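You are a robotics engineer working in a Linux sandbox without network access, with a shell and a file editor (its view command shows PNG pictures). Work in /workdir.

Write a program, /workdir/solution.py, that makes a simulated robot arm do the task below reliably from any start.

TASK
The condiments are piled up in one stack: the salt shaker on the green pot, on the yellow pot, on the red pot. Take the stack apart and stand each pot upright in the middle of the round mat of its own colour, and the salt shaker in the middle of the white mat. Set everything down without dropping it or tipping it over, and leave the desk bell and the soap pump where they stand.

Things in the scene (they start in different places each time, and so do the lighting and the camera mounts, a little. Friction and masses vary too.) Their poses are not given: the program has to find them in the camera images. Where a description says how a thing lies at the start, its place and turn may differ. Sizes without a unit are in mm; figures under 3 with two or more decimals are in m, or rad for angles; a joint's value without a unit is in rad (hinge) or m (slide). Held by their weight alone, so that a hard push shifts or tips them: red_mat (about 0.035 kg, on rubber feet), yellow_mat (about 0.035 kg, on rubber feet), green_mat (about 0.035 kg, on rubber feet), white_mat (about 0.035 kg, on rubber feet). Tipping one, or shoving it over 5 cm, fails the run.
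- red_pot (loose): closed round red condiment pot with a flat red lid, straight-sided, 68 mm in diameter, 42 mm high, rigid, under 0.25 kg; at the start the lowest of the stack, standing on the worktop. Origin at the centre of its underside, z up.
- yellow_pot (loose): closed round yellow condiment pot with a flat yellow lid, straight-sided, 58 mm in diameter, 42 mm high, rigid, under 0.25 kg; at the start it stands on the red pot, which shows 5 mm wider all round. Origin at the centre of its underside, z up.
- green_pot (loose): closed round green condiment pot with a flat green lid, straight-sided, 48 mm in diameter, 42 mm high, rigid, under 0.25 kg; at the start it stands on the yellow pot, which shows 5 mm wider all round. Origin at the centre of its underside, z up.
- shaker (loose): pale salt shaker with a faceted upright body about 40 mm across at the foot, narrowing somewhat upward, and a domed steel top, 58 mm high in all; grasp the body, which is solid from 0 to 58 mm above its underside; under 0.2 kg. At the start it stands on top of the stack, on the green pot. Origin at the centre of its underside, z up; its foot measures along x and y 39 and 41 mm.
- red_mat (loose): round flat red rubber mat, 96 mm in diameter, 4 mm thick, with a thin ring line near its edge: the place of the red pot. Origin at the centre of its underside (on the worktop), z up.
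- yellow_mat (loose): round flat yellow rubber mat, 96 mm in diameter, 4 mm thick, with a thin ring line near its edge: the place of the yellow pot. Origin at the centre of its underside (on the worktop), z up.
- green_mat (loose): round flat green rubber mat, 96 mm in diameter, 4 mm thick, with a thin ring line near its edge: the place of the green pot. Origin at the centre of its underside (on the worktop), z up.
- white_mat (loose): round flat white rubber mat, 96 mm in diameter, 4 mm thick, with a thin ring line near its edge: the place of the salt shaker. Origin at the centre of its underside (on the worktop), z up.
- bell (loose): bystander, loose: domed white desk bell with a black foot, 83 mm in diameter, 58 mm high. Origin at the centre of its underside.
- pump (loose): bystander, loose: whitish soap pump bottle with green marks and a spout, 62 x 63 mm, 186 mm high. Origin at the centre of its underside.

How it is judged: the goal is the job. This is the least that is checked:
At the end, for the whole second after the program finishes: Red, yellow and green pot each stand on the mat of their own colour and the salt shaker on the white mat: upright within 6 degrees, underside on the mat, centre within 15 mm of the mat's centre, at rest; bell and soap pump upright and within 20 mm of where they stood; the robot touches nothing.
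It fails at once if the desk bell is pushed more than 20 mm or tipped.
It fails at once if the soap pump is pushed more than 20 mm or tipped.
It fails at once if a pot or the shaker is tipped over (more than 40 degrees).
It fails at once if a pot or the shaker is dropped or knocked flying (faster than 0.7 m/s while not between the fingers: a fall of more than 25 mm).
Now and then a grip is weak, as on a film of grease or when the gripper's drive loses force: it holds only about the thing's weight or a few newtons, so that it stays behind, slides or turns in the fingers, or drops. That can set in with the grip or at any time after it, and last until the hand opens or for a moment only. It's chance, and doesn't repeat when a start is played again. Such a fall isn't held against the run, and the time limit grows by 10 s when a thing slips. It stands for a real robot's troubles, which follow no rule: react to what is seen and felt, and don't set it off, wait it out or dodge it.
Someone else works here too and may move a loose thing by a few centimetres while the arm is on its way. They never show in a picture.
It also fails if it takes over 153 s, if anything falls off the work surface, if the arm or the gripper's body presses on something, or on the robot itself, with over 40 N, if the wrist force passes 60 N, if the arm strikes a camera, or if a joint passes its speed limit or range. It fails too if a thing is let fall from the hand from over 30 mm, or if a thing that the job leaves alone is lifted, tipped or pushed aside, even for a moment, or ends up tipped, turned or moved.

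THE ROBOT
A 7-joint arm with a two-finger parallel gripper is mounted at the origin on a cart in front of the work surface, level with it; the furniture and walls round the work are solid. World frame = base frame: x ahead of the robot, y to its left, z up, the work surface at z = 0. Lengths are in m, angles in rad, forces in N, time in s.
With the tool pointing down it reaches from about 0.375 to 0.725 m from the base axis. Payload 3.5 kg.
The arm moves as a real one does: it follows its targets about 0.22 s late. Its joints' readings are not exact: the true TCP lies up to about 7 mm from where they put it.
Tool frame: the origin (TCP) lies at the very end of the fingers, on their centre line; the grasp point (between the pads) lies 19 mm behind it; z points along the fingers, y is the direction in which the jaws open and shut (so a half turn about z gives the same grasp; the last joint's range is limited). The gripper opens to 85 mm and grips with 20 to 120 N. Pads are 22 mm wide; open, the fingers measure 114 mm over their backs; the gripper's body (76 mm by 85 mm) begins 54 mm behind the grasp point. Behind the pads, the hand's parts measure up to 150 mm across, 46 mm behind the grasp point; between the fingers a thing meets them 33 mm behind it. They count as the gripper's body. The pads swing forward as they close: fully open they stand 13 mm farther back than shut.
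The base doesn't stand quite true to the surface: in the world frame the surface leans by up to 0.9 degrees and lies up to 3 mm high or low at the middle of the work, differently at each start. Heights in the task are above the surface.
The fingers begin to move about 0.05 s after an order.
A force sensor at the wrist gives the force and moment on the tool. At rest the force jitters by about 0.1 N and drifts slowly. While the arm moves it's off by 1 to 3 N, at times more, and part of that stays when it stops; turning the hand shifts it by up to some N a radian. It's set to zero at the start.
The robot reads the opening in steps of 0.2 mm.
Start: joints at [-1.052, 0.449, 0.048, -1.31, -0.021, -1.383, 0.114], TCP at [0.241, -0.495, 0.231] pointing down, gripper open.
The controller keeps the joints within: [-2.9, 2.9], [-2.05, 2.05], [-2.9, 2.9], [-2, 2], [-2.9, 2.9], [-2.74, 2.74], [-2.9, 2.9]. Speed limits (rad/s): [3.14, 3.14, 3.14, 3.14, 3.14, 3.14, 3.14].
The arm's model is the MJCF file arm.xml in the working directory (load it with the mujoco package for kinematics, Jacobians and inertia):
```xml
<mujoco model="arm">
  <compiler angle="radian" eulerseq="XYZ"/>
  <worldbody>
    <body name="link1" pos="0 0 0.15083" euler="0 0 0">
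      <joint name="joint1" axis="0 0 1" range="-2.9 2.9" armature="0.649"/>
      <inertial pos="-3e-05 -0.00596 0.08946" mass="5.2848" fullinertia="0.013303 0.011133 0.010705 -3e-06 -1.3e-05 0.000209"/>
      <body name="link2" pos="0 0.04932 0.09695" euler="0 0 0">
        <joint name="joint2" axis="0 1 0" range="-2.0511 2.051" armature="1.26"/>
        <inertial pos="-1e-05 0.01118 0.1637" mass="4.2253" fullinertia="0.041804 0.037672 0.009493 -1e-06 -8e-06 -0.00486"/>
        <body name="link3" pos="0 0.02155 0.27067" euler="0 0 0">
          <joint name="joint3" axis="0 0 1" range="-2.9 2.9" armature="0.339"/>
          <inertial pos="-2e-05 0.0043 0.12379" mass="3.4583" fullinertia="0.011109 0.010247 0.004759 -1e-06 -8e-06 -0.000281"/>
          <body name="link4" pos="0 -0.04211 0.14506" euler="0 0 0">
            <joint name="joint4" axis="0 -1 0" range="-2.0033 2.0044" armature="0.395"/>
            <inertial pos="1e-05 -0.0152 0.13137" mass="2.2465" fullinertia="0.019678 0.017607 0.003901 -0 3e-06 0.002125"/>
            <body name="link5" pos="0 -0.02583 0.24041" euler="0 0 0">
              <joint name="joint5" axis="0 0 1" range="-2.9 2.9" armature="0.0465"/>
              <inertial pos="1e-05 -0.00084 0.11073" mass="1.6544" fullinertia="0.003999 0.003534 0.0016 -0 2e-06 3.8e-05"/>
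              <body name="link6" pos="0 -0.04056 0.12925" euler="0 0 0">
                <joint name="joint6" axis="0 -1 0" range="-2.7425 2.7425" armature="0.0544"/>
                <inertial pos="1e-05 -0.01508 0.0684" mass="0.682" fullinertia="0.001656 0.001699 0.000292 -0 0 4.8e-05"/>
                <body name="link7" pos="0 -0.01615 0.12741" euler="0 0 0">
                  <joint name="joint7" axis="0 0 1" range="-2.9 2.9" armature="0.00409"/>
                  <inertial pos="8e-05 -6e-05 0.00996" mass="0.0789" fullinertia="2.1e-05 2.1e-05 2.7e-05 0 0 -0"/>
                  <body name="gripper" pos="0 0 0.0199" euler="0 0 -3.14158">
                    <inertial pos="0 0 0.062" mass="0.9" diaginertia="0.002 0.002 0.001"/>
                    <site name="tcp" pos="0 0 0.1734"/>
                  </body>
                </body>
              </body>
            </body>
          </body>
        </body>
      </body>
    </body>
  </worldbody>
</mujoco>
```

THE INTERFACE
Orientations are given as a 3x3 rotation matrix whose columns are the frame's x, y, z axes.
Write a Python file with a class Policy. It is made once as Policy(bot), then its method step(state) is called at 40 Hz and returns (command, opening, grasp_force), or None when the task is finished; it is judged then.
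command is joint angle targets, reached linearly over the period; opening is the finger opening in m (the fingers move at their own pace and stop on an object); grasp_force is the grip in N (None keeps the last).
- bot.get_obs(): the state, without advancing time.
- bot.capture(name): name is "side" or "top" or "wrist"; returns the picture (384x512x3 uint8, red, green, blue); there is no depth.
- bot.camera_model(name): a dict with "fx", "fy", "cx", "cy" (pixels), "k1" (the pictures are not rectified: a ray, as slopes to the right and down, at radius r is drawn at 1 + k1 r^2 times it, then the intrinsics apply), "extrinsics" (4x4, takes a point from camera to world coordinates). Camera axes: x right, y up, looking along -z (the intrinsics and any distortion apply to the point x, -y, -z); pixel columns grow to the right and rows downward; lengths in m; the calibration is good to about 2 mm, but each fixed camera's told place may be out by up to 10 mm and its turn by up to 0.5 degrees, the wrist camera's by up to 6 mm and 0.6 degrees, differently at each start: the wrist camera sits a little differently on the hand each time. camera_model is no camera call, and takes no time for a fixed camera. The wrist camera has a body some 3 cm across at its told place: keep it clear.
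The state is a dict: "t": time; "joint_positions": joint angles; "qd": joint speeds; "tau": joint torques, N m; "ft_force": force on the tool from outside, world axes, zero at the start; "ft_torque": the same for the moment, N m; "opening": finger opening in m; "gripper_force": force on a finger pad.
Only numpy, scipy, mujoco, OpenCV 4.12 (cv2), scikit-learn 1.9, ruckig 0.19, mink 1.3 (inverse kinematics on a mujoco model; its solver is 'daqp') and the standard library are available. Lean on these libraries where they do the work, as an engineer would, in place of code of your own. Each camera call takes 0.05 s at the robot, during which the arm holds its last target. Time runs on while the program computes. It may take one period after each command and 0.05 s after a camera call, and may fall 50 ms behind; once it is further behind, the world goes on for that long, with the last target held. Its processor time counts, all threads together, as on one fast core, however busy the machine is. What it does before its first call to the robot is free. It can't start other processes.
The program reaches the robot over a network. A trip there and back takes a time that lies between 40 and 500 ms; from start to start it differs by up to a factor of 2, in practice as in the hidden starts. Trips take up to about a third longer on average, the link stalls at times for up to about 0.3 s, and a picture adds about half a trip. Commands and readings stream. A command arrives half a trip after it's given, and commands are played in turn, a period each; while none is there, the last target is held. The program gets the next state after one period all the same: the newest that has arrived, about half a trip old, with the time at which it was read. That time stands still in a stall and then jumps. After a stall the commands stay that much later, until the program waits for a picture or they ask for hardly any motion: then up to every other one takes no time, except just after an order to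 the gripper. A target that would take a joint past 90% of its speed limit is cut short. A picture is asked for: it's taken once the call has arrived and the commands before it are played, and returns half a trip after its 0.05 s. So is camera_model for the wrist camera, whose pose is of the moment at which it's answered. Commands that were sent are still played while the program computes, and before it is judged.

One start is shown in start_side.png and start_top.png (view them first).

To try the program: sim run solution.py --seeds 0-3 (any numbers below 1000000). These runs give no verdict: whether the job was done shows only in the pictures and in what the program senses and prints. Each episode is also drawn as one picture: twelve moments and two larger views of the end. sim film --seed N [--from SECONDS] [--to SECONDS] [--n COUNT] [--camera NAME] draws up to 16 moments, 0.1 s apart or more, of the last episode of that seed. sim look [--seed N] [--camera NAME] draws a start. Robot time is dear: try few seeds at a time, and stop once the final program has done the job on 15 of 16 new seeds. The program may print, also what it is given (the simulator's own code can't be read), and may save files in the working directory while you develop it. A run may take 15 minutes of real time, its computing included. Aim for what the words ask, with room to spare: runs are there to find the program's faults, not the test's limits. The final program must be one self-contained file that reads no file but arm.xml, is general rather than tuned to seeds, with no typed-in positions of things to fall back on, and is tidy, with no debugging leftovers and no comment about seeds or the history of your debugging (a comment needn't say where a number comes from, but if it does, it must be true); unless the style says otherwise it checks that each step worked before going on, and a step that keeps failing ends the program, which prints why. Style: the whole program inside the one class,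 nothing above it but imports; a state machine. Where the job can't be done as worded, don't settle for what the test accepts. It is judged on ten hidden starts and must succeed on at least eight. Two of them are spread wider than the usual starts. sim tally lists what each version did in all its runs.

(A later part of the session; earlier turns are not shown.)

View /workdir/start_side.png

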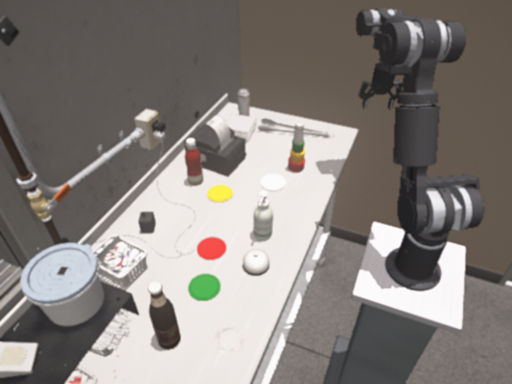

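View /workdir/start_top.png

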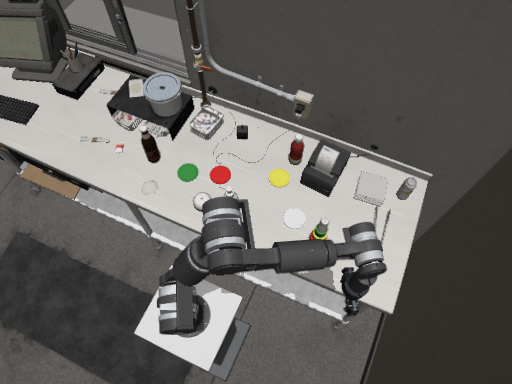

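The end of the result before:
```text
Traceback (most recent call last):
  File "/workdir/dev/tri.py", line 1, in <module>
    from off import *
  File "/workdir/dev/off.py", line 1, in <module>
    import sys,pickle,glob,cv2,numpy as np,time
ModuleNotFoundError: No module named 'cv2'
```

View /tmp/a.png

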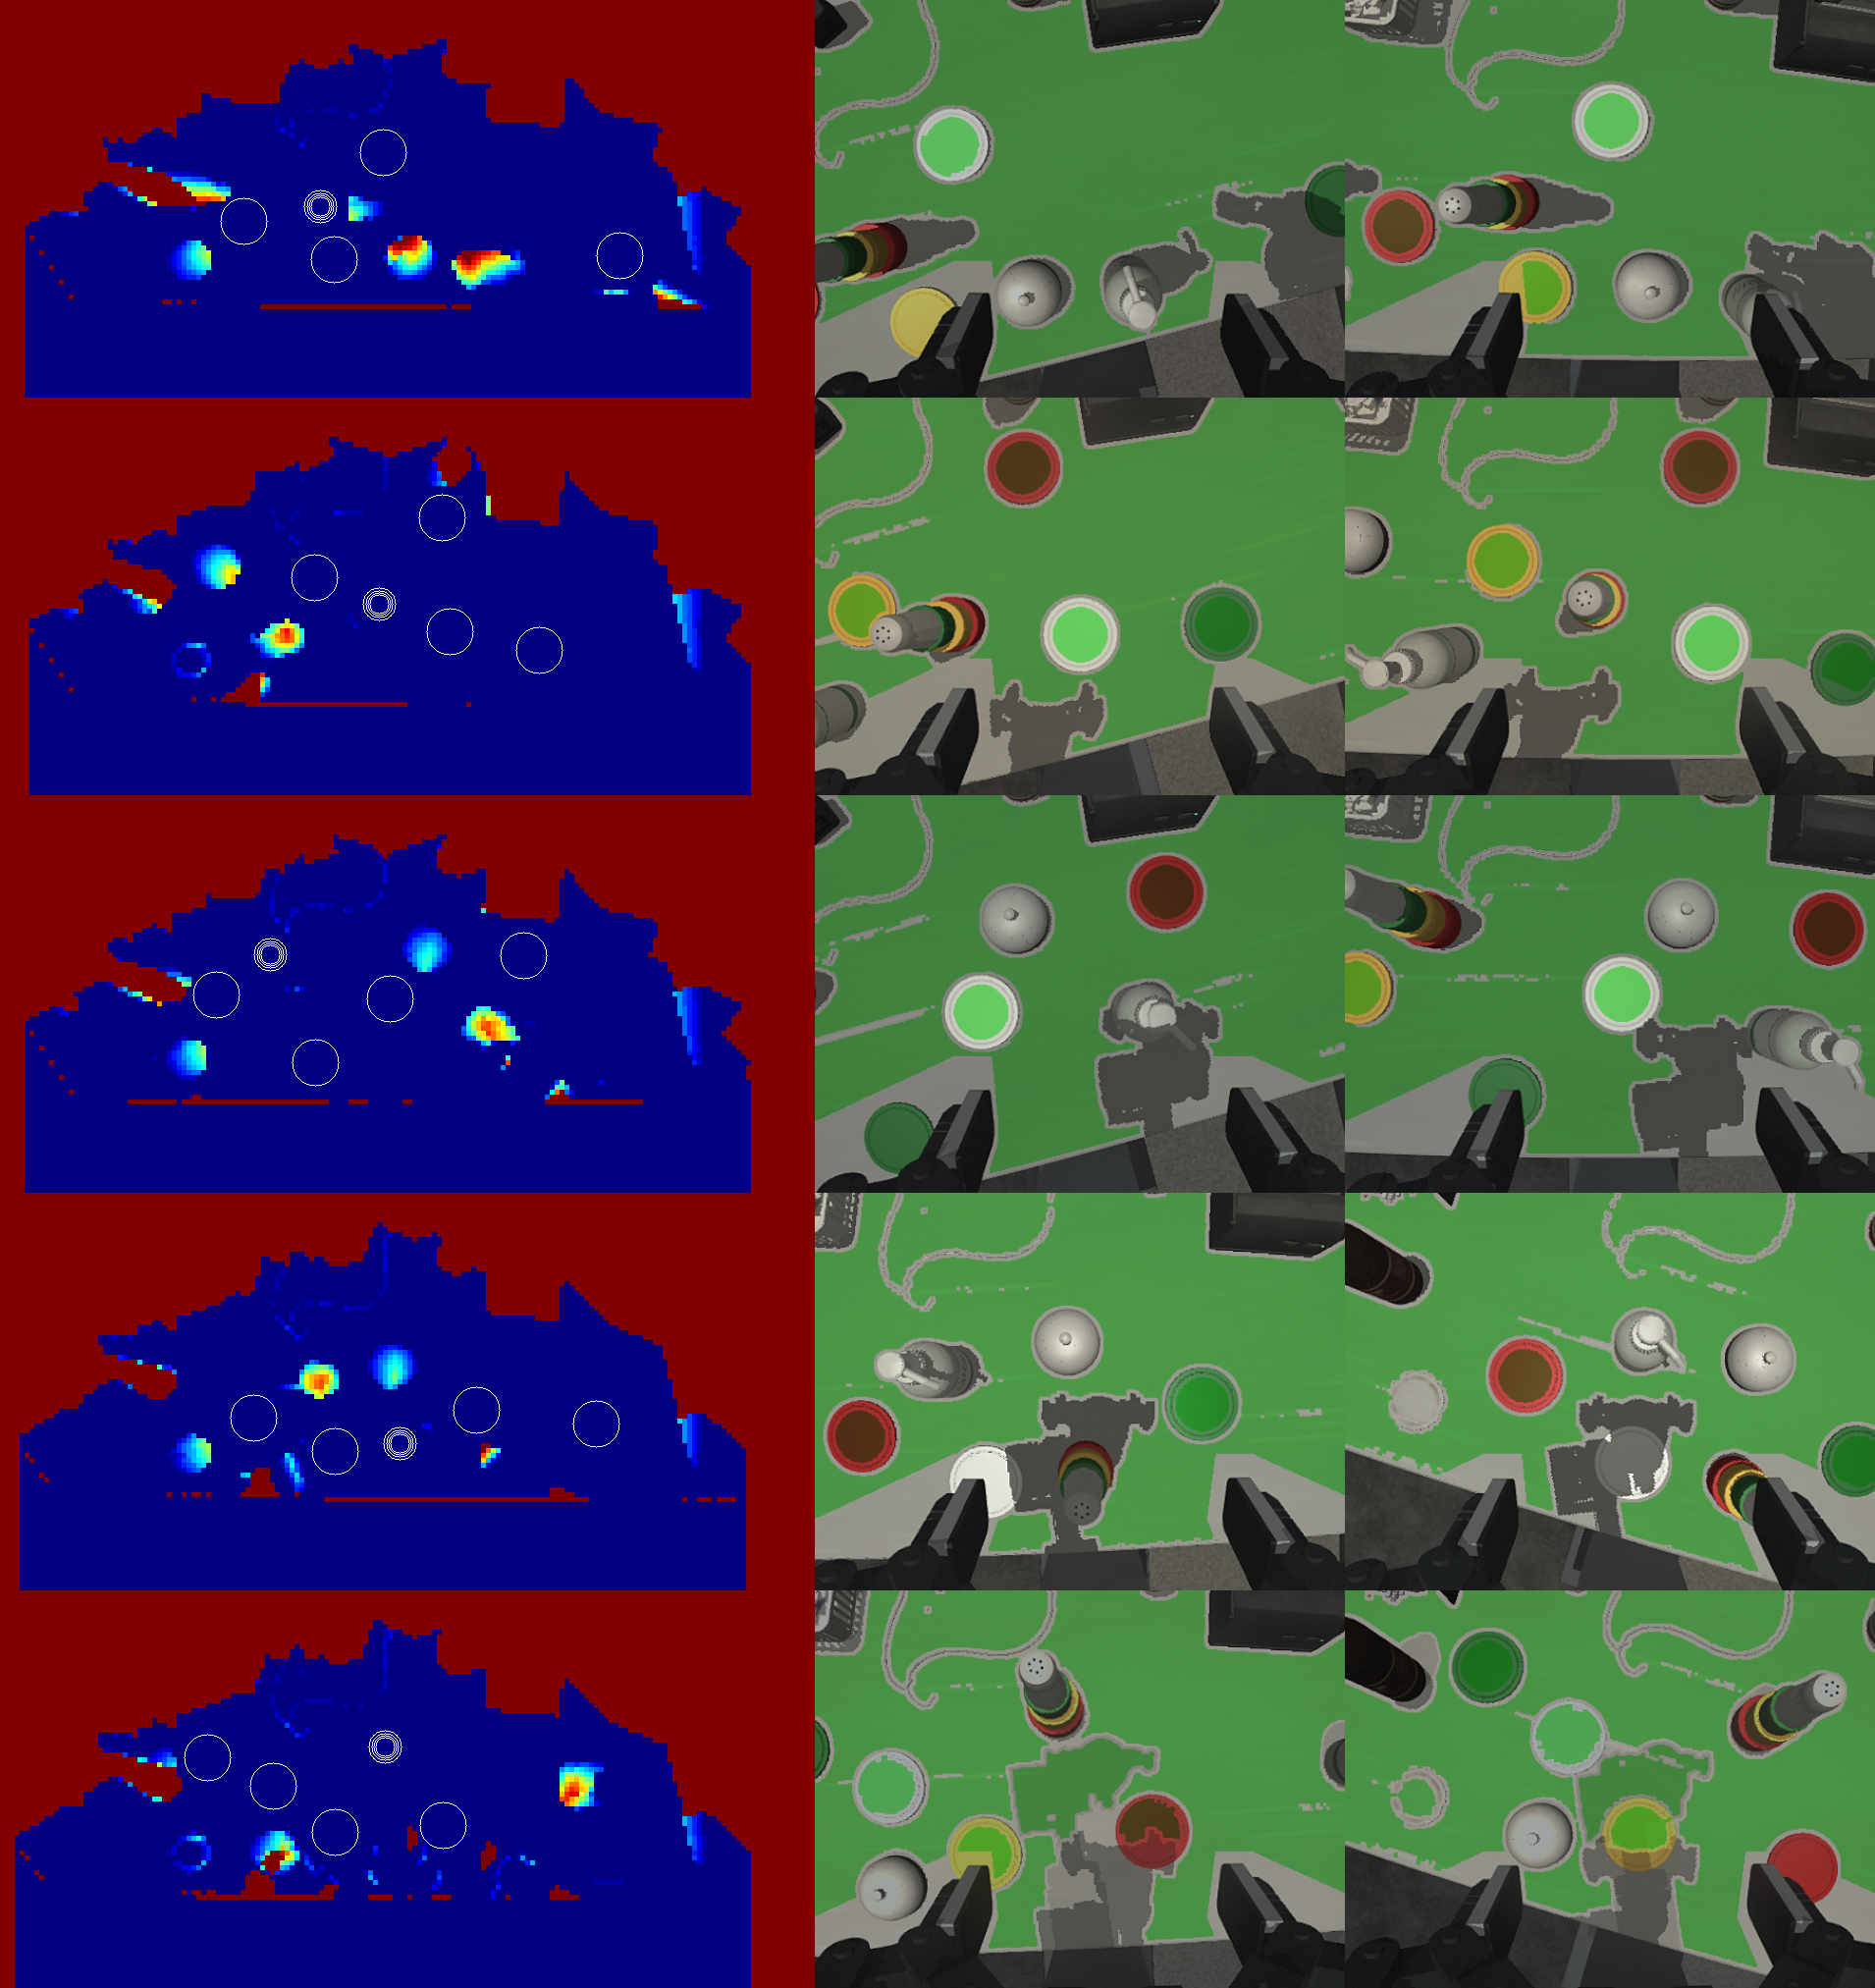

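```bash
cd /workdir; python dev/tri.py
```

View /tmp/a.png

```text
close 3 holes [0.532  0.1506 0.2037] 0.9657719907388729
    red_pot [ 0.534   0.1507 -0.0029]
    yellow_pot [0.5322 0.1513 0.0379]
    green_pot [0.533  0.1505 0.0794]
survey 2 holes [0.5342 0.1497 0.2042] 0.929385198214041
    red_pot [ 0.536   0.1502 -0.0032]
    yellow_pot [0.5351 0.1506 0.0438]
    green_pot [0.5354 0.1501 0.0818]
close 4 holes [0.5358 0.0354 0.2029] 0.9726493719213462
    red_pot [ 0.534   0.0352 -0.0044]
    yellow_pot [0.5337 0.0342 0.0456]
    green_pot [0.535  0.0363 0.0788]
    red_pot [ 0.5343  0.0347 -0.0005]
    yellow_pot [0.5354 0.0343 0.0435]
    green_pot [0.5358 0.0368 0.0809]
close 4 holes [0.631  0.2464 0.2068] 0.9521104397558543
    red_pot [0.6319 0.2497 0.0012]
    yellow_pot [0.6311 0.2477 0.0417]
    green_pot [0.6298 0.2462 0.0832]
survey 2 holes [0.6334 0.2508 0.2098] 0.9569996606182848
    red_pot [0.6333 0.254  0.0048]
    yellow_pot [0.6329 0.2523 0.048 ]
    green_pot [0.6315 0.2509 0.0889]
    red_pot [ 0.4426 -0.0116 -0.0034]
    yellow_pot [ 0.443  -0.0112  0.0366]
    green_pot [ 0.4412 -0.0103  0.0818]
survey 2 holes [0.6393 0.019  0.2068] 0.9314482780835117
    red_pot [ 0.6347  0.0201 -0.0092]
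    yellow_pot [0.6387 0.0164 0.0438]
    green_pot [0.6384 0.0185 0.0804]
```

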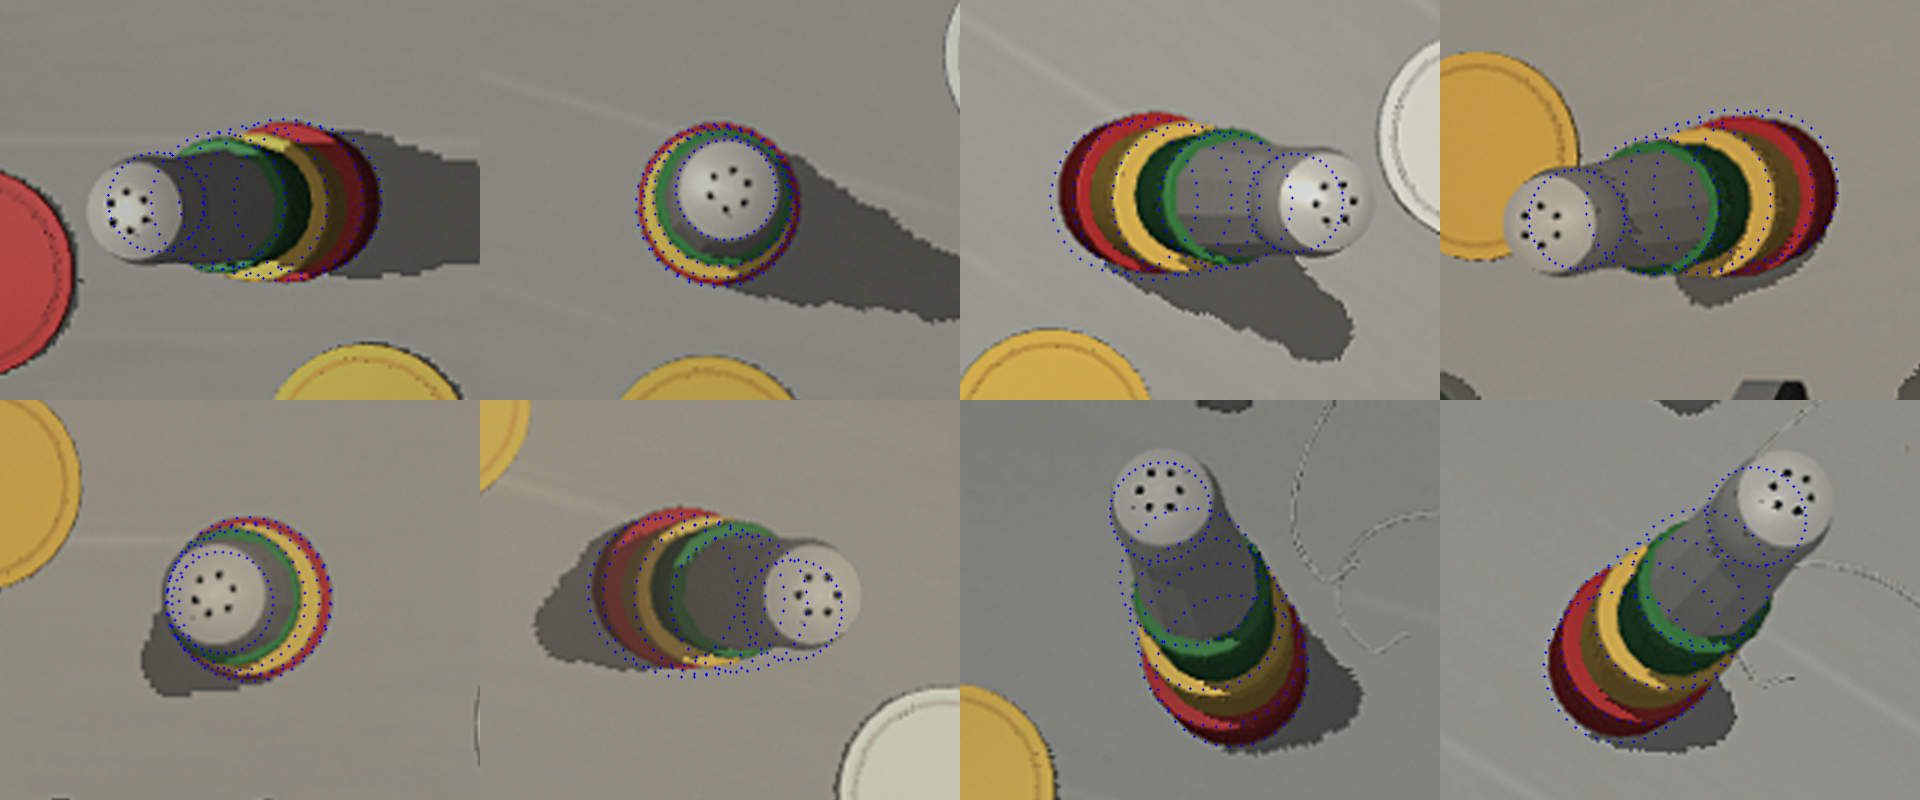

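```bash
cd /workdir; python - <<'E'
s=open('solution.py').read()
a=s.index('    PERIOD = 0.025'); b=s.index('    # ------------------------------------------------------------------ motion')
s=s[:a]+'''    PERIOD = 0.025
    ORDER = ("shaker", "green_pot", "yellow_pot", "red_pot")
    MAT_OF = {"shaker": "white_mat", "green_pot": "green_mat",
              "yellow_pot": "yellow_mat", "red_pot": "red_mat"}
    # Radius and height. In the pictures the shaker's steel top ends 82 mm above its underside.
    SHAPE = {"shaker": (0.020, 0.082), "green_pot": (0.024, 0.042), "yellow_pot": (0.029, 0.042),
             "red_pot": (0.034, 0.042), **dict.fromkeys(MAT_OF.values(), (0.048, 0.004))}
    # Height of the TCP above the underside when gripping: clear of the pot below and of the palm.
    GRIP_HEIGHT = {"shaker": 0.034, "green_pot": 0.009, "yellow_pot": 0.008, "red_pot": 0.007}
    # Centre and half width of each hue, in degrees.
    HUE = {"red": (0, 18), "yellow": (48, 26), "green": (125, 45)}
    HOLE_RING = 0.0056              # radius of the ring of six holes in the shaker's top

    OPEN = 0.085
    GRIP_FORCE = 45.0
    PAD_SETBACK = 0.013             # how far the open pads end behind the TCP
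    # Boxes round the hand in the tool frame: x from, x to, half width in y, height above the TCP.
    HAND = ((-0.012, 0.012, 0.057, 0.0), (-0.02, 0.02, 0.075, 0.03), (-0.04, 0.04, 0.045, 0.07),
            (0.0, 0.105, 0.025, 0.115), (-0.06, 0.06, 0.06, 0.17))
    MAX_TURN = 2.4                  # of the hand, from having its camera on the side away from the base
    REACH = (0.36, 0.76)

    CELL = 0.01
    MAP_X = np.arange(0.15, 0.96, CELL)
    MAP_Y = np.arange(-0.85, 0.81, CELL)
    MAP_TOP = 0.26                  # height assumed where no free space was seen
    SIDE_MARGIN = 0.03
    TOP_MARGIN = 0.018
    HOVER = 0.015                   # of the TCP above a thing's top while looking at it
    LIFT = 0.02

    FREE_SPEED = 0.40
    CARRY_SPEED = 0.18
    NEAR_SPEED = 0.08
    TOUCH_SPEED = 0.008
    JOINT_SPEED = 1.5
    TOUCH_FORCE = 3.0
    BUMP_FORCE = 15.0

    NEARBY = 0.06                   # how far from its last place a thing is looked for
    IN_LINE = 0.012                 # largest sideways correction made without another look
    SLID = 0.006                    # a thing that sinks this far in the fingers is gripped anew
    ON_MAT = 0.008                  # farthest a thing may stand from its mat's centre
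    MAX_SETBACKS = 6                # per thing
    LAST_INSPECTION = 135.0         # time after which no further inspection is begun

    def __init__(self, bot):
        self.bot = bot
        model = mujoco.MjModel.from_xml_path("arm.xml")
        self.arm = mink.Configuration(model)
        self.tcp_task = mink.FrameTask("tcp", "site", position_cost=1.0, orientation_cost=0.3)
        self.elbow_task = mink.PostureTask(model, cost=np.array([0, 0, 5e-3, 0, 0, 0, 0]))
        self.elbow_task.set_target(np.zeros(7))
        self.limits = [mink.ConfigurationLimit(model, min_distance_from_limits=0.04)]
        self.cells = self.grid(self.MAP_X, self.MAP_Y).reshape(len(self.MAP_X), -1, 2)
        self.hand = np.vstack([self.grid(np.linspace(back, front, int((front - back) / 0.025) + 2),
                                         np.linspace(-half, half, int(2 * half / 0.025) + 2), [height])
                               for back, front, half, height in self.HAND])

        self.obs = bot.get_obs()
        self.q = np.array(self.obs["joint_positions"])
        self.opening = self.OPEN
        tool = self.tool_frame(self.q)
        self.pose = np.array([*tool[:3, 3], np.arctan2(tool[1, 0], tool[0, 0]), 0.0])
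        self.lens = bot.camera_model("wrist")
        self.mount = np.linalg.inv(tool) @ np.array(self.lens["extrinsics"])

        self.place = {}             # last known place of each thing and mat
        self.clutter = None         # height map of everything else
        self.edge_gap = None        # map of the distance to the edge of the seen worktop
        self.stack = list(self.ORDER)
        self.placed = set()
        self.inspected = set()      # placed things seen on their mats since the last set-down
        self.thing = None           # the thing being worked on
        self.held = None            # its place in the tool frame while it is in the hand
        self.grip_width = None
        self.setbacks = dict.fromkeys(self.ORDER, 0)
        self.machine = self.run()

    def step(self, state):
        self.obs = state
        if next(self.machine, "finished") == "finished":
            return None
        return self.q, self.opening, self.GRIP_FORCE

    def run(self):
        state = self.survey
        try:
            while state is not None:
                state = yield from state()
        except RuntimeError as reason:
            self.say(f"giving up: {reason}")

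    def say(self, text):
        print(f"[{self.obs['t']:5.1f} s] {text}")

    def setback(self, reason):
        self.say(f"{self.thing}: {reason}")
        self.setbacks[self.thing] += 1
        if self.setbacks[self.thing] > self.MAX_SETBACKS:
            raise RuntimeError(f"too many setbacks with the {self.thing}, the last: {reason}")

    # ------------------------------------------------------------------ states

    def survey(self):
        """Calibrates the camera, finds the stack and the mats, and maps what is in the way."""
        views = []
        for _ in range(2):
            views += yield from self.sweep()
            self.calibrate(views)
            missing = self.find_scene(views)
            if not missing:
                self.map_clutter(views)
                return self.choose
        raise RuntimeError(f"cannot find: {', '.join(missing)}")

    def choose(self):
        """Picks the next thing to move; then has each one inspected; then ends."""
        waiting = [thing for thing in self.ORDER if thing not in self.placed]
        if waiting:
            self.thing = waiting[0]
            return self.approach
        unchecked = self.placed - self.inspected
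        if unchecked and self.obs["t"] < self.LAST_INSPECTION:
            self.thing = min(unchecked, key=lambda thing: np.linalg.norm(self.place[thing] - self.pose[:3]))
            return self.inspect
        yield from self.rise(self.pose[2] + 0.04)
        yield from self.settle(0.01)
        self.say("done: everything was seen standing on its mat")
        return None

    def approach(self):
        """Hovers over the thing and measures where it stands now."""
        thing = self.thing
        yaw = self.best_yaw(self.place[thing] + [0, 0, self.GRIP_HEIGHT[thing]])
        yield from self.travel(self.hover_point(thing), yaw)
        view = yield from self.look()
        if not self.update_place(view, thing):
            self.setback("not where it was last seen")
            return self.search
        if np.linalg.norm(self.place[thing][:2] - self.pose[:2]) > self.IN_LINE:
            self.setback("found off to the side, lining up again")
            return self.approach
        return self.grasp

    def grasp(self):
        thing = self.thing
        above = self.pose[2]
        x, y, z = self.place[thing] + [0, 0, self.GRIP_HEIGHT[thing]]
        way = [[x, y, above, self.pose[3], 0], [x, y, z, self.pose[3], 0]]
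        if not (yield from self.follow(way, self.NEAR_SPEED, self.bump_watch(), ramp=0.25)):
            self.setback("the hand met something on the way down")
            yield from self.rise(above)
            return self.approach
        yield from self.settle()
        yield from self.work_fingers(0.0)
        self.grip_width = self.obs["opening"]
        if abs(self.grip_width - 2 * self.SHAPE[thing][0]) > 0.01:
            self.setback(f"the fingers closed to {1000 * self.grip_width:.0f} mm, which is not its width")
            yield from self.let_go()
            return self.approach
        self.held = np.array([0, 0, self.GRIP_HEIGHT[thing]])
        if thing in self.stack:
            self.stack.remove(thing)
        return self.lift

    def lift(self):
        """Raises the thing a little and checks that it came along."""
        yield from self.follow([self.pose + [0, 0, self.LIFT, 0, 0]], self.NEAR_SPEED, ramp=0.2)
        view = yield from self.look()
        if self.hand_is_empty():
            self.setback("stayed behind")
            self.held = None
            yield from self.let_go()
            return self.approach
        self.update_held(view)
        if self.held[2] - self.GRIP_HEIGHT[self.thing] > self.SLID:
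            self.setback("slid in the fingers, gripping it anew")
            yield from self.lower_onto(self.place[self.thing])
            yield from self.let_go()
            return self.approach
        return self.carry

    def carry(self):
        """Takes the thing to its mat, low enough to stay upright should it fall."""
        mat_top = self.top_of(self.MAT_OF[self.thing])
        yaw = self.best_yaw(mat_top + [0, 0, self.held[2]])
        arrived = yield from self.travel(mat_top + [0, 0, self.SHAPE[self.thing][1] + 0.008], yaw)
        return self.aim if arrived else self.dropped

    def aim(self):
        """Measures where the mat lies now and how the thing sits in the hand."""
        mat = self.MAT_OF[self.thing]
        for extra_height in (0, 0.06, 0.12):
            if extra_height:
                yield from self.rise(self.place[mat][2] + self.SHAPE[self.thing][1] + extra_height)
            view = yield from self.look()
            if self.hand_is_empty():
                return self.dropped
            self.update_held(view)
            self.hide(view, self.thing, self.held_place(view["tool"]))
            if self.update_place(view, mat, self.NEARBY + extra_height / 2):
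                break
        else:
            yield from self.set_aside()
            raise RuntimeError(f"cannot find the {mat}")
        if extra_height or np.linalg.norm(self.place[mat][:2] - self.pose[:2]) > self.IN_LINE:
            self.setback("its mat lies off to the side, lining up again")
            return self.carry
        return self.set_down

    def set_down(self):
        yield from self.lower_onto(self.top_of(self.MAT_OF[self.thing]))
        yield from self.let_go()
        self.inspected.clear()
        return self.confirm

    def inspect(self):
        """Goes back to a placed thing, in case it was moved meanwhile."""
        point = self.hover_point(self.thing) + [0, 0, 0.02]
        yield from self.travel(point, self.best_yaw(point))
        return self.confirm

    def confirm(self):
        """Checks from above that the thing stands in the middle of its mat."""
        thing, mat = self.thing, self.MAT_OF[self.thing]
        self.placed.discard(thing)
        view = yield from self.look()
        if not self.update_place(view, thing):
            self.setback("not seen on its mat")
            return self.search
        self.hide(view, thing, self.place[thing])
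        if not self.update_place(view, mat):
            self.setback("no mat seen under it")
            return self.approach
        offset = np.linalg.norm((self.place[thing] - self.place[mat])[:2])
        if offset > self.ON_MAT:
            self.setback(f"stands {1000 * offset:.0f} mm from the middle of its mat")
            return self.approach
        self.say(f"{thing}: on its mat, {1000 * offset:.1f} mm from the middle")
        self.placed.add(thing)
        self.inspected.add(thing)
        return self.choose

    def dropped(self):
        """The thing has left the hand: notes where, and gets the fingers out of its way."""
        self.setback("slipped out of the hand")
        x, y, _ = spot = self.tool_frame(self.obs["joint_positions"])[:3, 3]
        self.place[self.thing] = np.array([x, y, self.surface_height(spot)])
        self.held = None
        yield from self.rise(self.pose[2] + 0.04)
        yield from self.work_fingers(self.OPEN)
        return self.search

    def search(self):
        """Looks for the thing from higher up, over its last place and then round about."""
        thing = self.thing
        centre = self.hover_point(thing) + [0, 0, 0.09]
        for shift in ((0, 0), (0, 0.12), (0, -0.12), (-0.12, 0), (0.1, 0)):
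            point = centre + [*shift, 0]
            point[:2] *= np.clip(np.hypot(*point[:2]), 0.42, 0.68) / np.hypot(*point[:2])
            yield from self.travel(point, self.best_yaw(point))
            view = yield from self.look()
            if thing in self.stack:
                if self.update_place(view, thing, 0.15):
                    return self.approach
                continue
            levels = [self.surface_height(point) + 0.002, *(self.top_of(pot)[2] for pot in self.stack[:1])]
            found = self.locate(view, thing, [np.array([*point[:2], z]) for z in levels], 0.14)
            if found is not None:
                self.place[thing] = found
                return self.approach
        raise RuntimeError(f"cannot find the {thing} standing upright")

    # ------------------------------------------------------------------ hand

    def work_fingers(self, opening):
        """Opens or shuts the fingers and waits until they have stopped."""
        self.opening = opening
        start, readings = self.obs["opening"], {}
        for _ in range(round(2.5 / self.PERIOD)):
            yield
            readings[self.obs["t"]] = now = self.obs["opening"]
            recent = list(readings.values())[-5:]
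            stopped = abs(now - start) > 0.003 and len(recent) == 5 and np.ptp(recent) < 0.0005
            if stopped or abs(now - opening) < 0.001:
                return

    def hand_is_empty(self):
        return self.obs["opening"] < self.grip_width - 0.012

    def held_place(self, tool):
        return tool[:3, 3] + tool[:3, :3] @ self.held

    def bump_watch(self):
        """A test for a force well beyond the present one."""
        before = np.array(self.obs["ft_force"])
        return lambda: np.linalg.norm(self.obs["ft_force"] - before) > self.BUMP_FORCE

    def lower_onto(self, spot):
        """Lowers the held thing onto the spot, the last millimetres by feel."""
        offset = self.tool_frame(self.q)[:3, :3] @ self.held
        x, y, z = spot - offset
        way = [[x, y, self.pose[2], self.pose[3], 0], [x, y, min(z + 0.005, self.pose[2]), self.pose[3], 0]]
        yield from self.follow(way, self.NEAR_SPEED, self.bump_watch(), ramp=0.25)
        yield from self.settle(0.003)
        forces = []
        for _ in range(4):
            forces.append(self.obs["ft_force"][2])
            yield
        unloaded, last_reading = np.mean(forces), None
        while self.pose[2] > z - 0.01 and np.mean(forces[-2:]) - unloaded < self.TOUCH_FORCE:
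            if self.obs["t"] != last_reading:
                last_reading = self.obs["t"]
                self.pose = self.pose - [0, 0, self.TOUCH_SPEED * self.PERIOD, 0, 0]
                self.q = self.solve_ik(self.pose, self.q)
            yield
            forces.append(self.obs["ft_force"][2])
        tool = self.tool_frame(self.obs["joint_positions"])
        self.touch_note = (tool[2, 3] - z, forces[-1] - unloaded)
        self.pose[2] = tool[2, 3]
        self.q = self.solve_ik(self.pose, self.q)
        self.place[self.thing] = np.array([*self.held_place(tool)[:2], spot[2]])
        self.held = None

    def let_go(self):
        """Opens the hand and draws it up clear of the thing."""
        yield from self.work_fingers(self.OPEN)
        if self.obs["opening"] < self.OPEN - 0.005:
            raise RuntimeError("the fingers do not open")
        yield from self.rise(self.hover_point(self.thing)[2])

    def set_aside(self):
        """Stands the held thing on whatever is below it, so as not to end with it in the air."""
        yield from self.lower_onto(np.array([*self.pose[:2], self.top_of(self.MAT_OF[self.thing])[2]]))
        yield from self.let_go()

    # ------------------------------------------------------------------ planning

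    def top_of(self, name):
        return self.place[name] + [0, 0, self.SHAPE[name][1]]

    def hover_point(self, thing):
        return self.top_of(thing) + [0, 0, self.HOVER]

    @staticmethod
    def ceiling(xy):
        """Highest the TCP gets, pointing down, with the elbow still a little bent."""
        return np.sqrt(np.maximum(0.78 ** 2 - (xy ** 2).sum(axis=-1), 0)) - 0.073

    def obstacle_heights(self, without):
        heights = self.clutter.copy()
        for thing in self.ORDER:
            if thing != without:
                covered = np.linalg.norm(self.cells - self.place[thing][:2], axis=2) < self.SHAPE[thing][0] + 0.003
                heights[covered] = np.maximum(heights[covered], self.top_of(thing)[2])
        return heights

    def read_map(self, layer, xy):
        index = np.rint((xy - self.cells[0, 0]) / self.CELL).astype(int)
        return layer[index[..., 0].clip(0, layer.shape[0] - 1), index[..., 1].clip(0, layer.shape[1] - 1)]

    @staticmethod
    def footprint(points, xy, yaw):
        """Where points of the hand lie on the map for each place and yaw of the TCP."""
        cos, sin = np.cos(yaw)[..., None], np.sin(yaw)[..., None]
        return xy[..., None, :] + np.stack([cos * points[:, 0] - sin * points[:, 1],
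                                            sin * points[:, 0] + cos * points[:, 1]], -1)

    def best_yaw(self, point):
        """The yaw that leaves the hand most room with the TCP at the point, without needless turning."""
        heights = self.obstacle_heights(without=self.thing)
        turns = np.linspace(-self.MAX_TURN, self.MAX_TURN, 33)
        yaws = np.arctan2(point[1], point[0]) + turns
        cost = 0.003 * np.abs(yaws - self.pose[3]) + 0.003 * np.abs(turns)
        for level in np.unique(self.hand[:, 2]):
            room = ndimage.distance_transform_edt(heights <= max(point[2] + level, 0.02)) * self.CELL
            part = self.footprint(self.hand[self.hand[:, 2] == level], point[:2], yaws)
            gaps = self.read_map(room, part)
            cost += np.maximum(0.06 - gaps.min(axis=1), 0) ** 2 / 0.02 + (gaps == 0).mean(axis=1)
        return yaws[cost.argmin()]

    def plan(self, point, yaw):
        """Poses to the point along the cheapest of a family of curves, each as low as the map allows."""
        carrying = self.held is not None
        body, floor = self.hand, min(point[2], self.pose[2])
        if carrying:
            angles, radius = np.linspace(0, 2 * np.pi, 12, endpoint=False), self.SHAPE[self.thing][0]
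            rim = np.c_[radius * np.cos(angles), radius * np.sin(angles), np.full(12, -self.held[2])]
            body, floor = np.vstack([body, rim]), point[2]
        size = 2 * round(self.SIDE_MARGIN / self.CELL) + 1
        heights = cv2.dilate(self.obstacle_heights(without=self.thing if carrying else None),
                             cv2.getStructuringElement(cv2.MORPH_ELLIPSE, (size, size)))

        start, chord = self.pose[:2], point[:2] - self.pose[:2]
        length = np.linalg.norm(chord) + 1e-6
        u = np.linspace(0, 1, 48)
        bends = self.grid(*[np.linspace(-1, 1, 11) * min(0.35, 1.2 * length)] * 2)
        sideways = bends @ [3 * u * (1 - u) ** 2, 3 * u ** 2 * (1 - u)]
        xy = start + u[:, None] * chord + sideways[..., None] * [-chord[1] / length, chord[0] / length]
        yaws = self.pose[3] + u * (yaw - self.pose[3])
        needed = (self.read_map(heights, self.footprint(body, xy, yaws)) - body[:, 2]).max(axis=2) + self.TOP_MARGIN
        needed = np.maximum(needed, floor)
        needed[:, 0], needed[:, -1] = np.maximum(needed[:, 0], self.pose[2]), np.maximum(needed[:, -1], point[2])

        steps = np.linalg.norm(np.diff(xy, axis=1, prepend=xy[:, :1]), axis=2)
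        along = np.cumsum(steps, axis=1)
        z = (needed[:, None] - 1.5 * np.abs(along[:, None] - along[..., None])).max(axis=2)
        distance = np.linalg.norm(xy, axis=2)
        strain = (np.maximum(needed - self.ceiling(xy), 0) + np.maximum(0.41 - distance, 0)
                  + np.maximum(distance - 0.72, 0))
        price = 1 + 500 * strain
        if carrying:
            price += 30 * (z - floor) + 200 * np.maximum(0.08 - self.read_map(self.edge_gap, xy), 0)
        best = ((price * steps).sum(axis=1) + np.abs(np.diff(z, axis=1)).sum(axis=1)).argmin()

        poses = np.c_[xy[best], z[best], yaws, 0 * u]
        poses = np.vstack([poses, [*point, yaw, 0]])
        poses[:, 2] = np.minimum(poses[:, 2], self.ceiling(poses[:, :2]))
        poses = np.pad(self.resample([self.pose, *poses]), ((8, 8), (0, 0)), "reflect", reflect_type="odd")
        return ndimage.gaussian_filter1d(poses, 1.5, axis=0)[9:-8]

    def travel(self, point, yaw):
        """Moves the TCP to the point, round or over what is in the way. False if the load is lost."""
        if not self.REACH[0] < np.hypot(*point[:2]) < self.REACH[1]:
            raise RuntimeError(f"the {self.thing} or its mat is out of reach")
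        carrying, bumped = self.held is not None, self.bump_watch()
        arrived = yield from self.follow(self.plan(point, yaw), self.CARRY_SPEED if carrying else self.FREE_SPEED,
                                         lambda: bumped() or carrying and self.hand_is_empty())
        if not arrived and not (carrying and self.hand_is_empty()):
            yield from self.rise(self.pose[2] + 0.02)
            raise RuntimeError("the hand ran into something that is not on the map")
        return arrived

    def rise(self, height):
        height = min(height, self.ceiling(self.pose[:2]))
        if height > self.pose[2]:
            yield from self.follow([[*self.pose[:2], height, *self.pose[3:]]], 2 * self.NEAR_SPEED, ramp=0.2)

'''+s[b:]
a=s.index('    def sweep(self)'); b=s.index('    def project(self')
s=s[:a]+'''    def sweep(self):
        """Pictures of the whole work area from well above it: along an outer arc and back along an inner one."""
        stations = [(0.50, 0.38, 0.33, bearing) for bearing in np.linspace(-0.80, 0.60, 5)]
        stations += [(0.39, 0.41, 0.55, bearing) for bearing in np.linspace(0.62, -0.75, 4)]
        views = []
        for distance, height, tilt, bearing in stations:
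            pose = [distance * np.cos(bearing), distance * np.sin(bearing), height, bearing, tilt]
            yield from self.follow([pose], self.FREE_SPEED, ramp=0.2)
            views.append((yield from self.look(0.005)))
        return views

    def hide(self, view, thing, place):
        """Marks the pixels that the thing covers as not clear."""
        radius, height = self.SHAPE[thing]
        angles = np.linspace(0, 2 * np.pi, 24)
        rim = place + (radius + 0.002) * np.c_[np.cos(angles), np.sin(angles), 0 * angles]
        self.blot(view["clear"], view["tool"] @ self.mount, np.vstack([rim, rim + [0, 0, height]]))

'''+s[b:]
s=s.replace('''    def wait(self, seconds):
        for _ in range(round(seconds / self.PERIOD)):
            yield

''','')
s=s.replace("(0.05, -0.06))]","(0.022, -0.06))]")
s=s.replace("radius, _, height = self.SHAPE[name]","radius, height = self.SHAPE[name]")
s=s.replace("self.SHAPE[pot][2]","self.SHAPE[pot][1]").replace("self.SHAPE[thing][2]","self.SHAPE[thing][1]").replace('self.SHAPE["shaker"][2] - 0.001','self.SHAPE["shaker"][1]')
s=s.replace('''    def locate(self, view, name, guesses, spread):''','''    def update_place(self, view, name, spread=NEARBY):
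        """Measures a thing near its last place; the stack moves with its top. False if it is not seen."""
        if name == "shaker" and name in self.stack and not self.update_place(view, "green_pot", spread):
            return False
        found = self.locate(view, name, [self.place[name]], spread)
        if found is None:
            return False
        shift = found - self.place[name]
        for moved in self.stack if name in self.stack else [name]:
            self.place[moved] = self.place[moved] + shift
        return True

    def update_held(self, view):
        """Measures how deep the thing sits in the hand, where the picture shows enough of it."""
        tool = view["tool"]
        depths = self.GRIP_HEIGHT[self.thing] + np.arange(-0.003, 0.031, 0.003)
        found = self.locate(view, self.thing, [tool[:3, 3] + depth * tool[:3, 2] for depth in depths], 0.003)
        if found is not None:
            self.held = (found - tool[:3, 3]) @ tool[:3, :3] * [1, 0, 1]

    def locate(self, view, name, guesses, spread):''')
s=s.replace("error = radii.std() + abs(radii.mean() - 1) / 2","error = radii.std() + abs(radii.mean() - 1) / 2 + 0.02 * np.linalg.norm(centre - guess[:2]) / spread")
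s=s.replace('''        before_edge = (np.cumsum(worktop, axis=0) == 0) & worktop.any(axis=0)
        heights[before_edge] = 0
''','''        heights[(np.cumsum(worktop, axis=0) <= 2) & worktop.any(axis=0)] = 0       # the air before the front edge
''')
s=s.replace('''        levels = np.arange(0.0, self.MAP_TOP, self.CELL)
        columns = self.grid(self.MAP_X, self.MAP_Y)
        voxels = np.concatenate([np.repeat(columns[:, None], len(levels), axis=1),
                                 np.broadcast_to(levels[:, None], (len(columns), len(levels), 1))], axis=2)
''','''        levels = np.arange(0.0, self.MAP_TOP, self.CELL)
        voxels = self.grid(self.MAP_X, self.MAP_Y, levels).reshape(-1, len(levels), 3)
''')
open('solution.py','w').write(s)
E
cat > dev/x_rec.py <<'E'

import pickle,time,os
class Policy(Base):
    def __init__(s,bot):
        np.set_printoptions(precision=4,suppress=True,linewidth=170)
        s.log=[]; s.views=[]; s.plans=[]; s.locs=[]; s.sname=''
        super().__init__(bot); s.mount0=s.mount.copy(); s.file=None; s.last_score=None
    def run(s):
        state=s.survey
        try:
            while state is not None:
                s.sname=state.__name__
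                state=yield from state()
                if s.sname=='survey': s.say('mount %s '%(s.mount-s.mount0)[:3,3]+' '.join('%s%s'%(k[:7],(v*1000).round().astype(int)) for k,v in s.place.items() if 'mat' in k or k=='red_pot')); s.place0=dict(s.place); s.dump()
        except RuntimeError as r: s.say(f'giving up: {r}')
        s.dump()
    def dump(s):
        if s.file is None: s.file='/workdir/dev/data/r_%d_%d.pkl'%tuple(getattr(s,'place0',{'red_pot':np.zeros(3)})['red_pot'][:2]*1000); print(s.file)
        pickle.dump(dict(lens=s.lens,mount0=s.mount0,mount=s.mount,log=s.log,views=s.views,plans=s.plans,locs=s.locs,clutter=s.clutter,place0=getattr(s,'place0',None)),open(s.file,'wb'))
    def step(s,st):
        s.log.append((s.sname,s.thing,dict(st),s.pose.copy(),s.q.copy(),s.opening)); return super().step(st)
    def look(s,*a):
        v=yield from super().look(*a)
        s.views.append(dict(rgb=v['rgb'].astype('u1'),tool=v['tool'],opening=s.obs['opening'],t=s.obs['t'],state=s.sname,thing=s.thing)); return v
    def plan(s,p,y):
        r=super().plan(p,y); s.plans.append((r,s.held is not None)); return r
    def locate(s,view,name,g,sp):
        s.last_score=None; r=super().locate(view,name,g,sp); s.locs.append((len(s.views)-1,name,g,sp,r))
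        if VERB:
            sc=None if s.last_score is None else round(float(np.mean(s.last_score)),2)
            ref=g[1] if sp<.004 else g[0]
            s.say(f'   {s.sname} {"held " if sp<.004 else ""}{name} d={None if r is None else ((r-ref)*1000).round(1)} sc={sc}')
        return r
    def lower_onto(s,spot):
        h=s.held.copy(); r=yield from super().lower_onto(spot)
        if VERB: s.say('   touch dz=%.1f F=%.1f held=%s w=%.1f'%(s.touch_note[0]*1000,s.touch_note[1],(h*1000).round(1),s.grip_width*1000))
        return r
VERB=True
E
dev/mk.sh dev/x_rec.py dev/t.py; sim run dev/t.py --seeds 0
```

```text
seed 0: stopped at 116.13 s: the force at the wrist passed 60 N (116.13 s, 3.73 s of it while the program computed)
  peaks (forces smoothed over 0.04 s; joint_speed as a share of its limit): {'wrist_N': 62.13, 'joint_speed': 0.43}
  printed:
    [ 11.7 s] mount [ 0.0045 -0.0024  0.001 ] white_m[540  10  -1] green_m[410 162  -2] yellow_[549 363   3] red_mat[ 626 -264   -3] red_pot[636 254   1]
    /workdir/dev/data/r_636_254.pkl
    [ 18.0 s]    approach green_pot d=[-8.  -6.8 -4.9] sc=0.55
    [ 18.0 s]    approach shaker d=[ 1.  -0.4  0. ] sc=1.03
    [ 21.3 s]    lift held shaker d=None sc=None
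    [ 24.1 s]    aim held shaker d=None sc=None
    [ 24.1 s]    aim white_mat d=[ 0.1 -2.2  0.8] sc=0.44
    [ 27.3 s]    touch dz=-4.7 F=4.0 held=[ 0.  0. 34.] w=33.4
    [ 29.3 s]    confirm shaker d=[ 1.7 -2.5  0. ] sc=1.0
    [ 29.3 s]    confirm white_mat d=[ 0.3 -0.   1.1] sc=0.74
    [ 29.3 s] shaker: on its mat, 2.9 mm from the middle
    [ 31.2 s]    approach green_pot d=[-1.5  2.5 -1. ] sc=0.75
    [ 34.2 s]    lift held green_pot d=[-0.8 -0.   2.6] sc=0.54
    [ 36.7 s]    aim held green_pot d=[-2.2  1.6 -3.1] sc=0.37
    [ 36.7 s]    aim green_mat d=[-0.5 -0.9  3. ] sc=0.78
    [ 39.7 s]    touch dz=-8.1 F=-0.0 held=[-2.6  0.  12.1] w=47.1
    [ 41.4 s]    confirm green_pot d=[ 2.6 -3.8 -0.7] sc=0.43
    [ 41.4 s]    confirm green_mat d=[ 0.4 -0.   1. ] sc=0.83
    [ 41.4 s] green_pot: on its mat, 4.4 mm from the middle
    [ 43.2 s]    approach yellow_pot d=[2.8 0.6 2.6] sc=0.72
    [ 46.1 s]    lift held yellow_pot d=[-0.9  0.9  0.2] sc=0.61
    [ 49.1 s]    aim held yellow_pot d=[-0.4  1.1  0.7] sc=0.38
    [ 49.1 s]    aim yellow_mat d=[-0.1 -5.5  0.2] sc=0.8
    [ 51.8 s]    touch dz=-3.2 F=3.1 held=[-1.   0.   7.3] w=57.0
    [ 53.4 s]    confirm yellow_pot d=[ -6.3 -20.4   9.7] sc=0.38
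    [ 53.4 s]    confirm yellow_mat d=[-3.5 -4.6 15.7] sc=0.42
    [ 53.4 s] yellow_pot: stands 16 mm from the middle of its mat
    [ 55.0 s]    approach yellow_pot d=[ 5.4 -2.3  1.8] sc=0.37
    [ 57.8 s]    lift held yellow_pot d=None sc=0.3
    [ 59.4 s]    aim held yellow_pot d=None sc=0.16
    [ 59.4 s]    aim yellow_mat d=[ -0.8   4.  -15.8] sc=0.79
    [ 63.0 s]    touch dz=11.9 F=3.8 held=[0. 0. 8.] w=52.2
    [ 64.4 s]    confirm yellow_pot d=[-0.3 23.8 -4.2] sc=0.58
    [ 64.4 s]    confirm yellow_mat d=[0.8 0.5 1.1] sc=0.82
    [ 64.4 s] yellow_pot: stands 23 mm from the middle of its mat
    [ 66.5 s]    approach yellow_pot d=[ 0.9 -1.2 -0.1] sc=0.55
    [ 69.2 s]    lift held yellow_pot d=None sc=0.33
    [ 72.9 s]    aim held yellow_pot d=[-0.6  1.1 -0.9] sc=0.4
    [ 72.9 s]    aim yellow_mat d=[-0.5 -0.4 -1.1] sc=0.79
    [ 75.5 s]    touch dz=-2.5 F=4.6 held=[-1.1  0.   8.9] w=57.0
    [ 77.2 s]    confirm yellow_pot d=[ 0.4 -0.4 -4.2] sc=0.51
    [ 77.2 s]    confirm yellow_mat d=[0.2 0.1 0.8] sc=0.8
    [ 77.2 s] yellow_pot: on its mat, 0.5 mm from the middle
    [ 78.8 s]    approach red_pot d=[0.4 2.2 0.5] sc=0.74
    [ 81.7 s]    lift held red_pot d=[-0.5 -0.2  1. ] sc=0.59
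    [ 87.2 s]    aim held red_pot d=[-0.7  0.2  2.1] sc=0.36
    [ 87.2 s]    aim red_mat d=[-5.5 -2.5  0.2] sc=0.78
    [ 89.5 s]    touch dz=-0.7 F=4.8 held=[0.6 0.  4.9] w=67.0
    [ 90.9 s]    confirm red_pot d=[ 0.1 -0.5 -3.1] sc=0.5
    [ 90.9 s]    confirm red_mat d=[-0.   0.   0.7] sc=0.78
    [ 90.9 s] red_pot: on its mat, 0.6 mm from the middle
    [ 93.1 s]    confirm shaker d=[-1.5 -0.5  0. ] sc=0.99
    [ 93.1 s]    confirm white_mat d=[-1.9 -1.4 -0.7] sc=0.65
    [ 93.1 s] shaker: on its mat, 2.5 mm from the middle
    [ 94.8 s]    confirm green_pot d=[ 2.4  0.7 -3.9] sc=0.48
    [ 94.8 s]    confirm green_mat d=[-1.4 -0.6 -0.4] sc=0.83
    [ 94.8 s] green_pot: on its mat, 6.5 mm from the middle
    [ 96.5 s]    confirm yellow_pot d=[ -5.1 -18.3   1.7] sc=0.43
    [ 96.5 s]    confirm yellow_mat d=[-0.1 -1.3  4.1] sc=0.55
    [ 96.5 s] yellow_pot: stands 18 mm from the middle of its mat
    [ 97.9 s]    approach yellow_pot d=[ 4.7 19.1 -2. ] sc=0.47
    [ 97.9 s] yellow_pot: found off to the side, lining up again
    [ 99.2 s]    approach yellow_pot d=[ 0.3 -0.8 -0.2] sc=0.5
    [102.0 s]    lift held yellow_pot d=None sc=0.34
    [103.8 s]    aim held yellow_pot d=[-0.2  1.1  0.6] sc=0.36
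    [103.8 s]    aim yellow_mat d=[-0.7  0.9 -4.8] sc=0.79
    [106.4 s]    touch dz=-3.8 F=3.4 held=[-1.   0.   7.4] w=57.2
    [107.9 s]    confirm yellow_pot d=[-10.6 -20.    7.5] sc=0.4
    [107.9 s]    confirm yellow_mat d=[-2.7 -2.5  9.8] sc=0.4
    [107.9 s] yellow_pot: stands 19 mm from the middle of its mat
    [109.5 s]    approach yellow_pot d=[10.7  6.6  3.2] sc=0.48
    [109.5 s] yellow_pot: found off to the side, lining up again
    [110.5 s]    approach yellow_pot d=[-2.4 -8.9  2.2] sc=0.41
    [113.4 s]    lift held yellow_pot d=[ -0.1 -11.6   9.8] sc=0.48
    [114.9 s]    aim held yellow_pot d=None sc=0.21
    [114.9 s]    aim yellow_mat d=[  0.9   2.2 -10. ] sc=0.78
seed 0 drawn, picture: /workdir/pics/film_8_0.png
1 run
```

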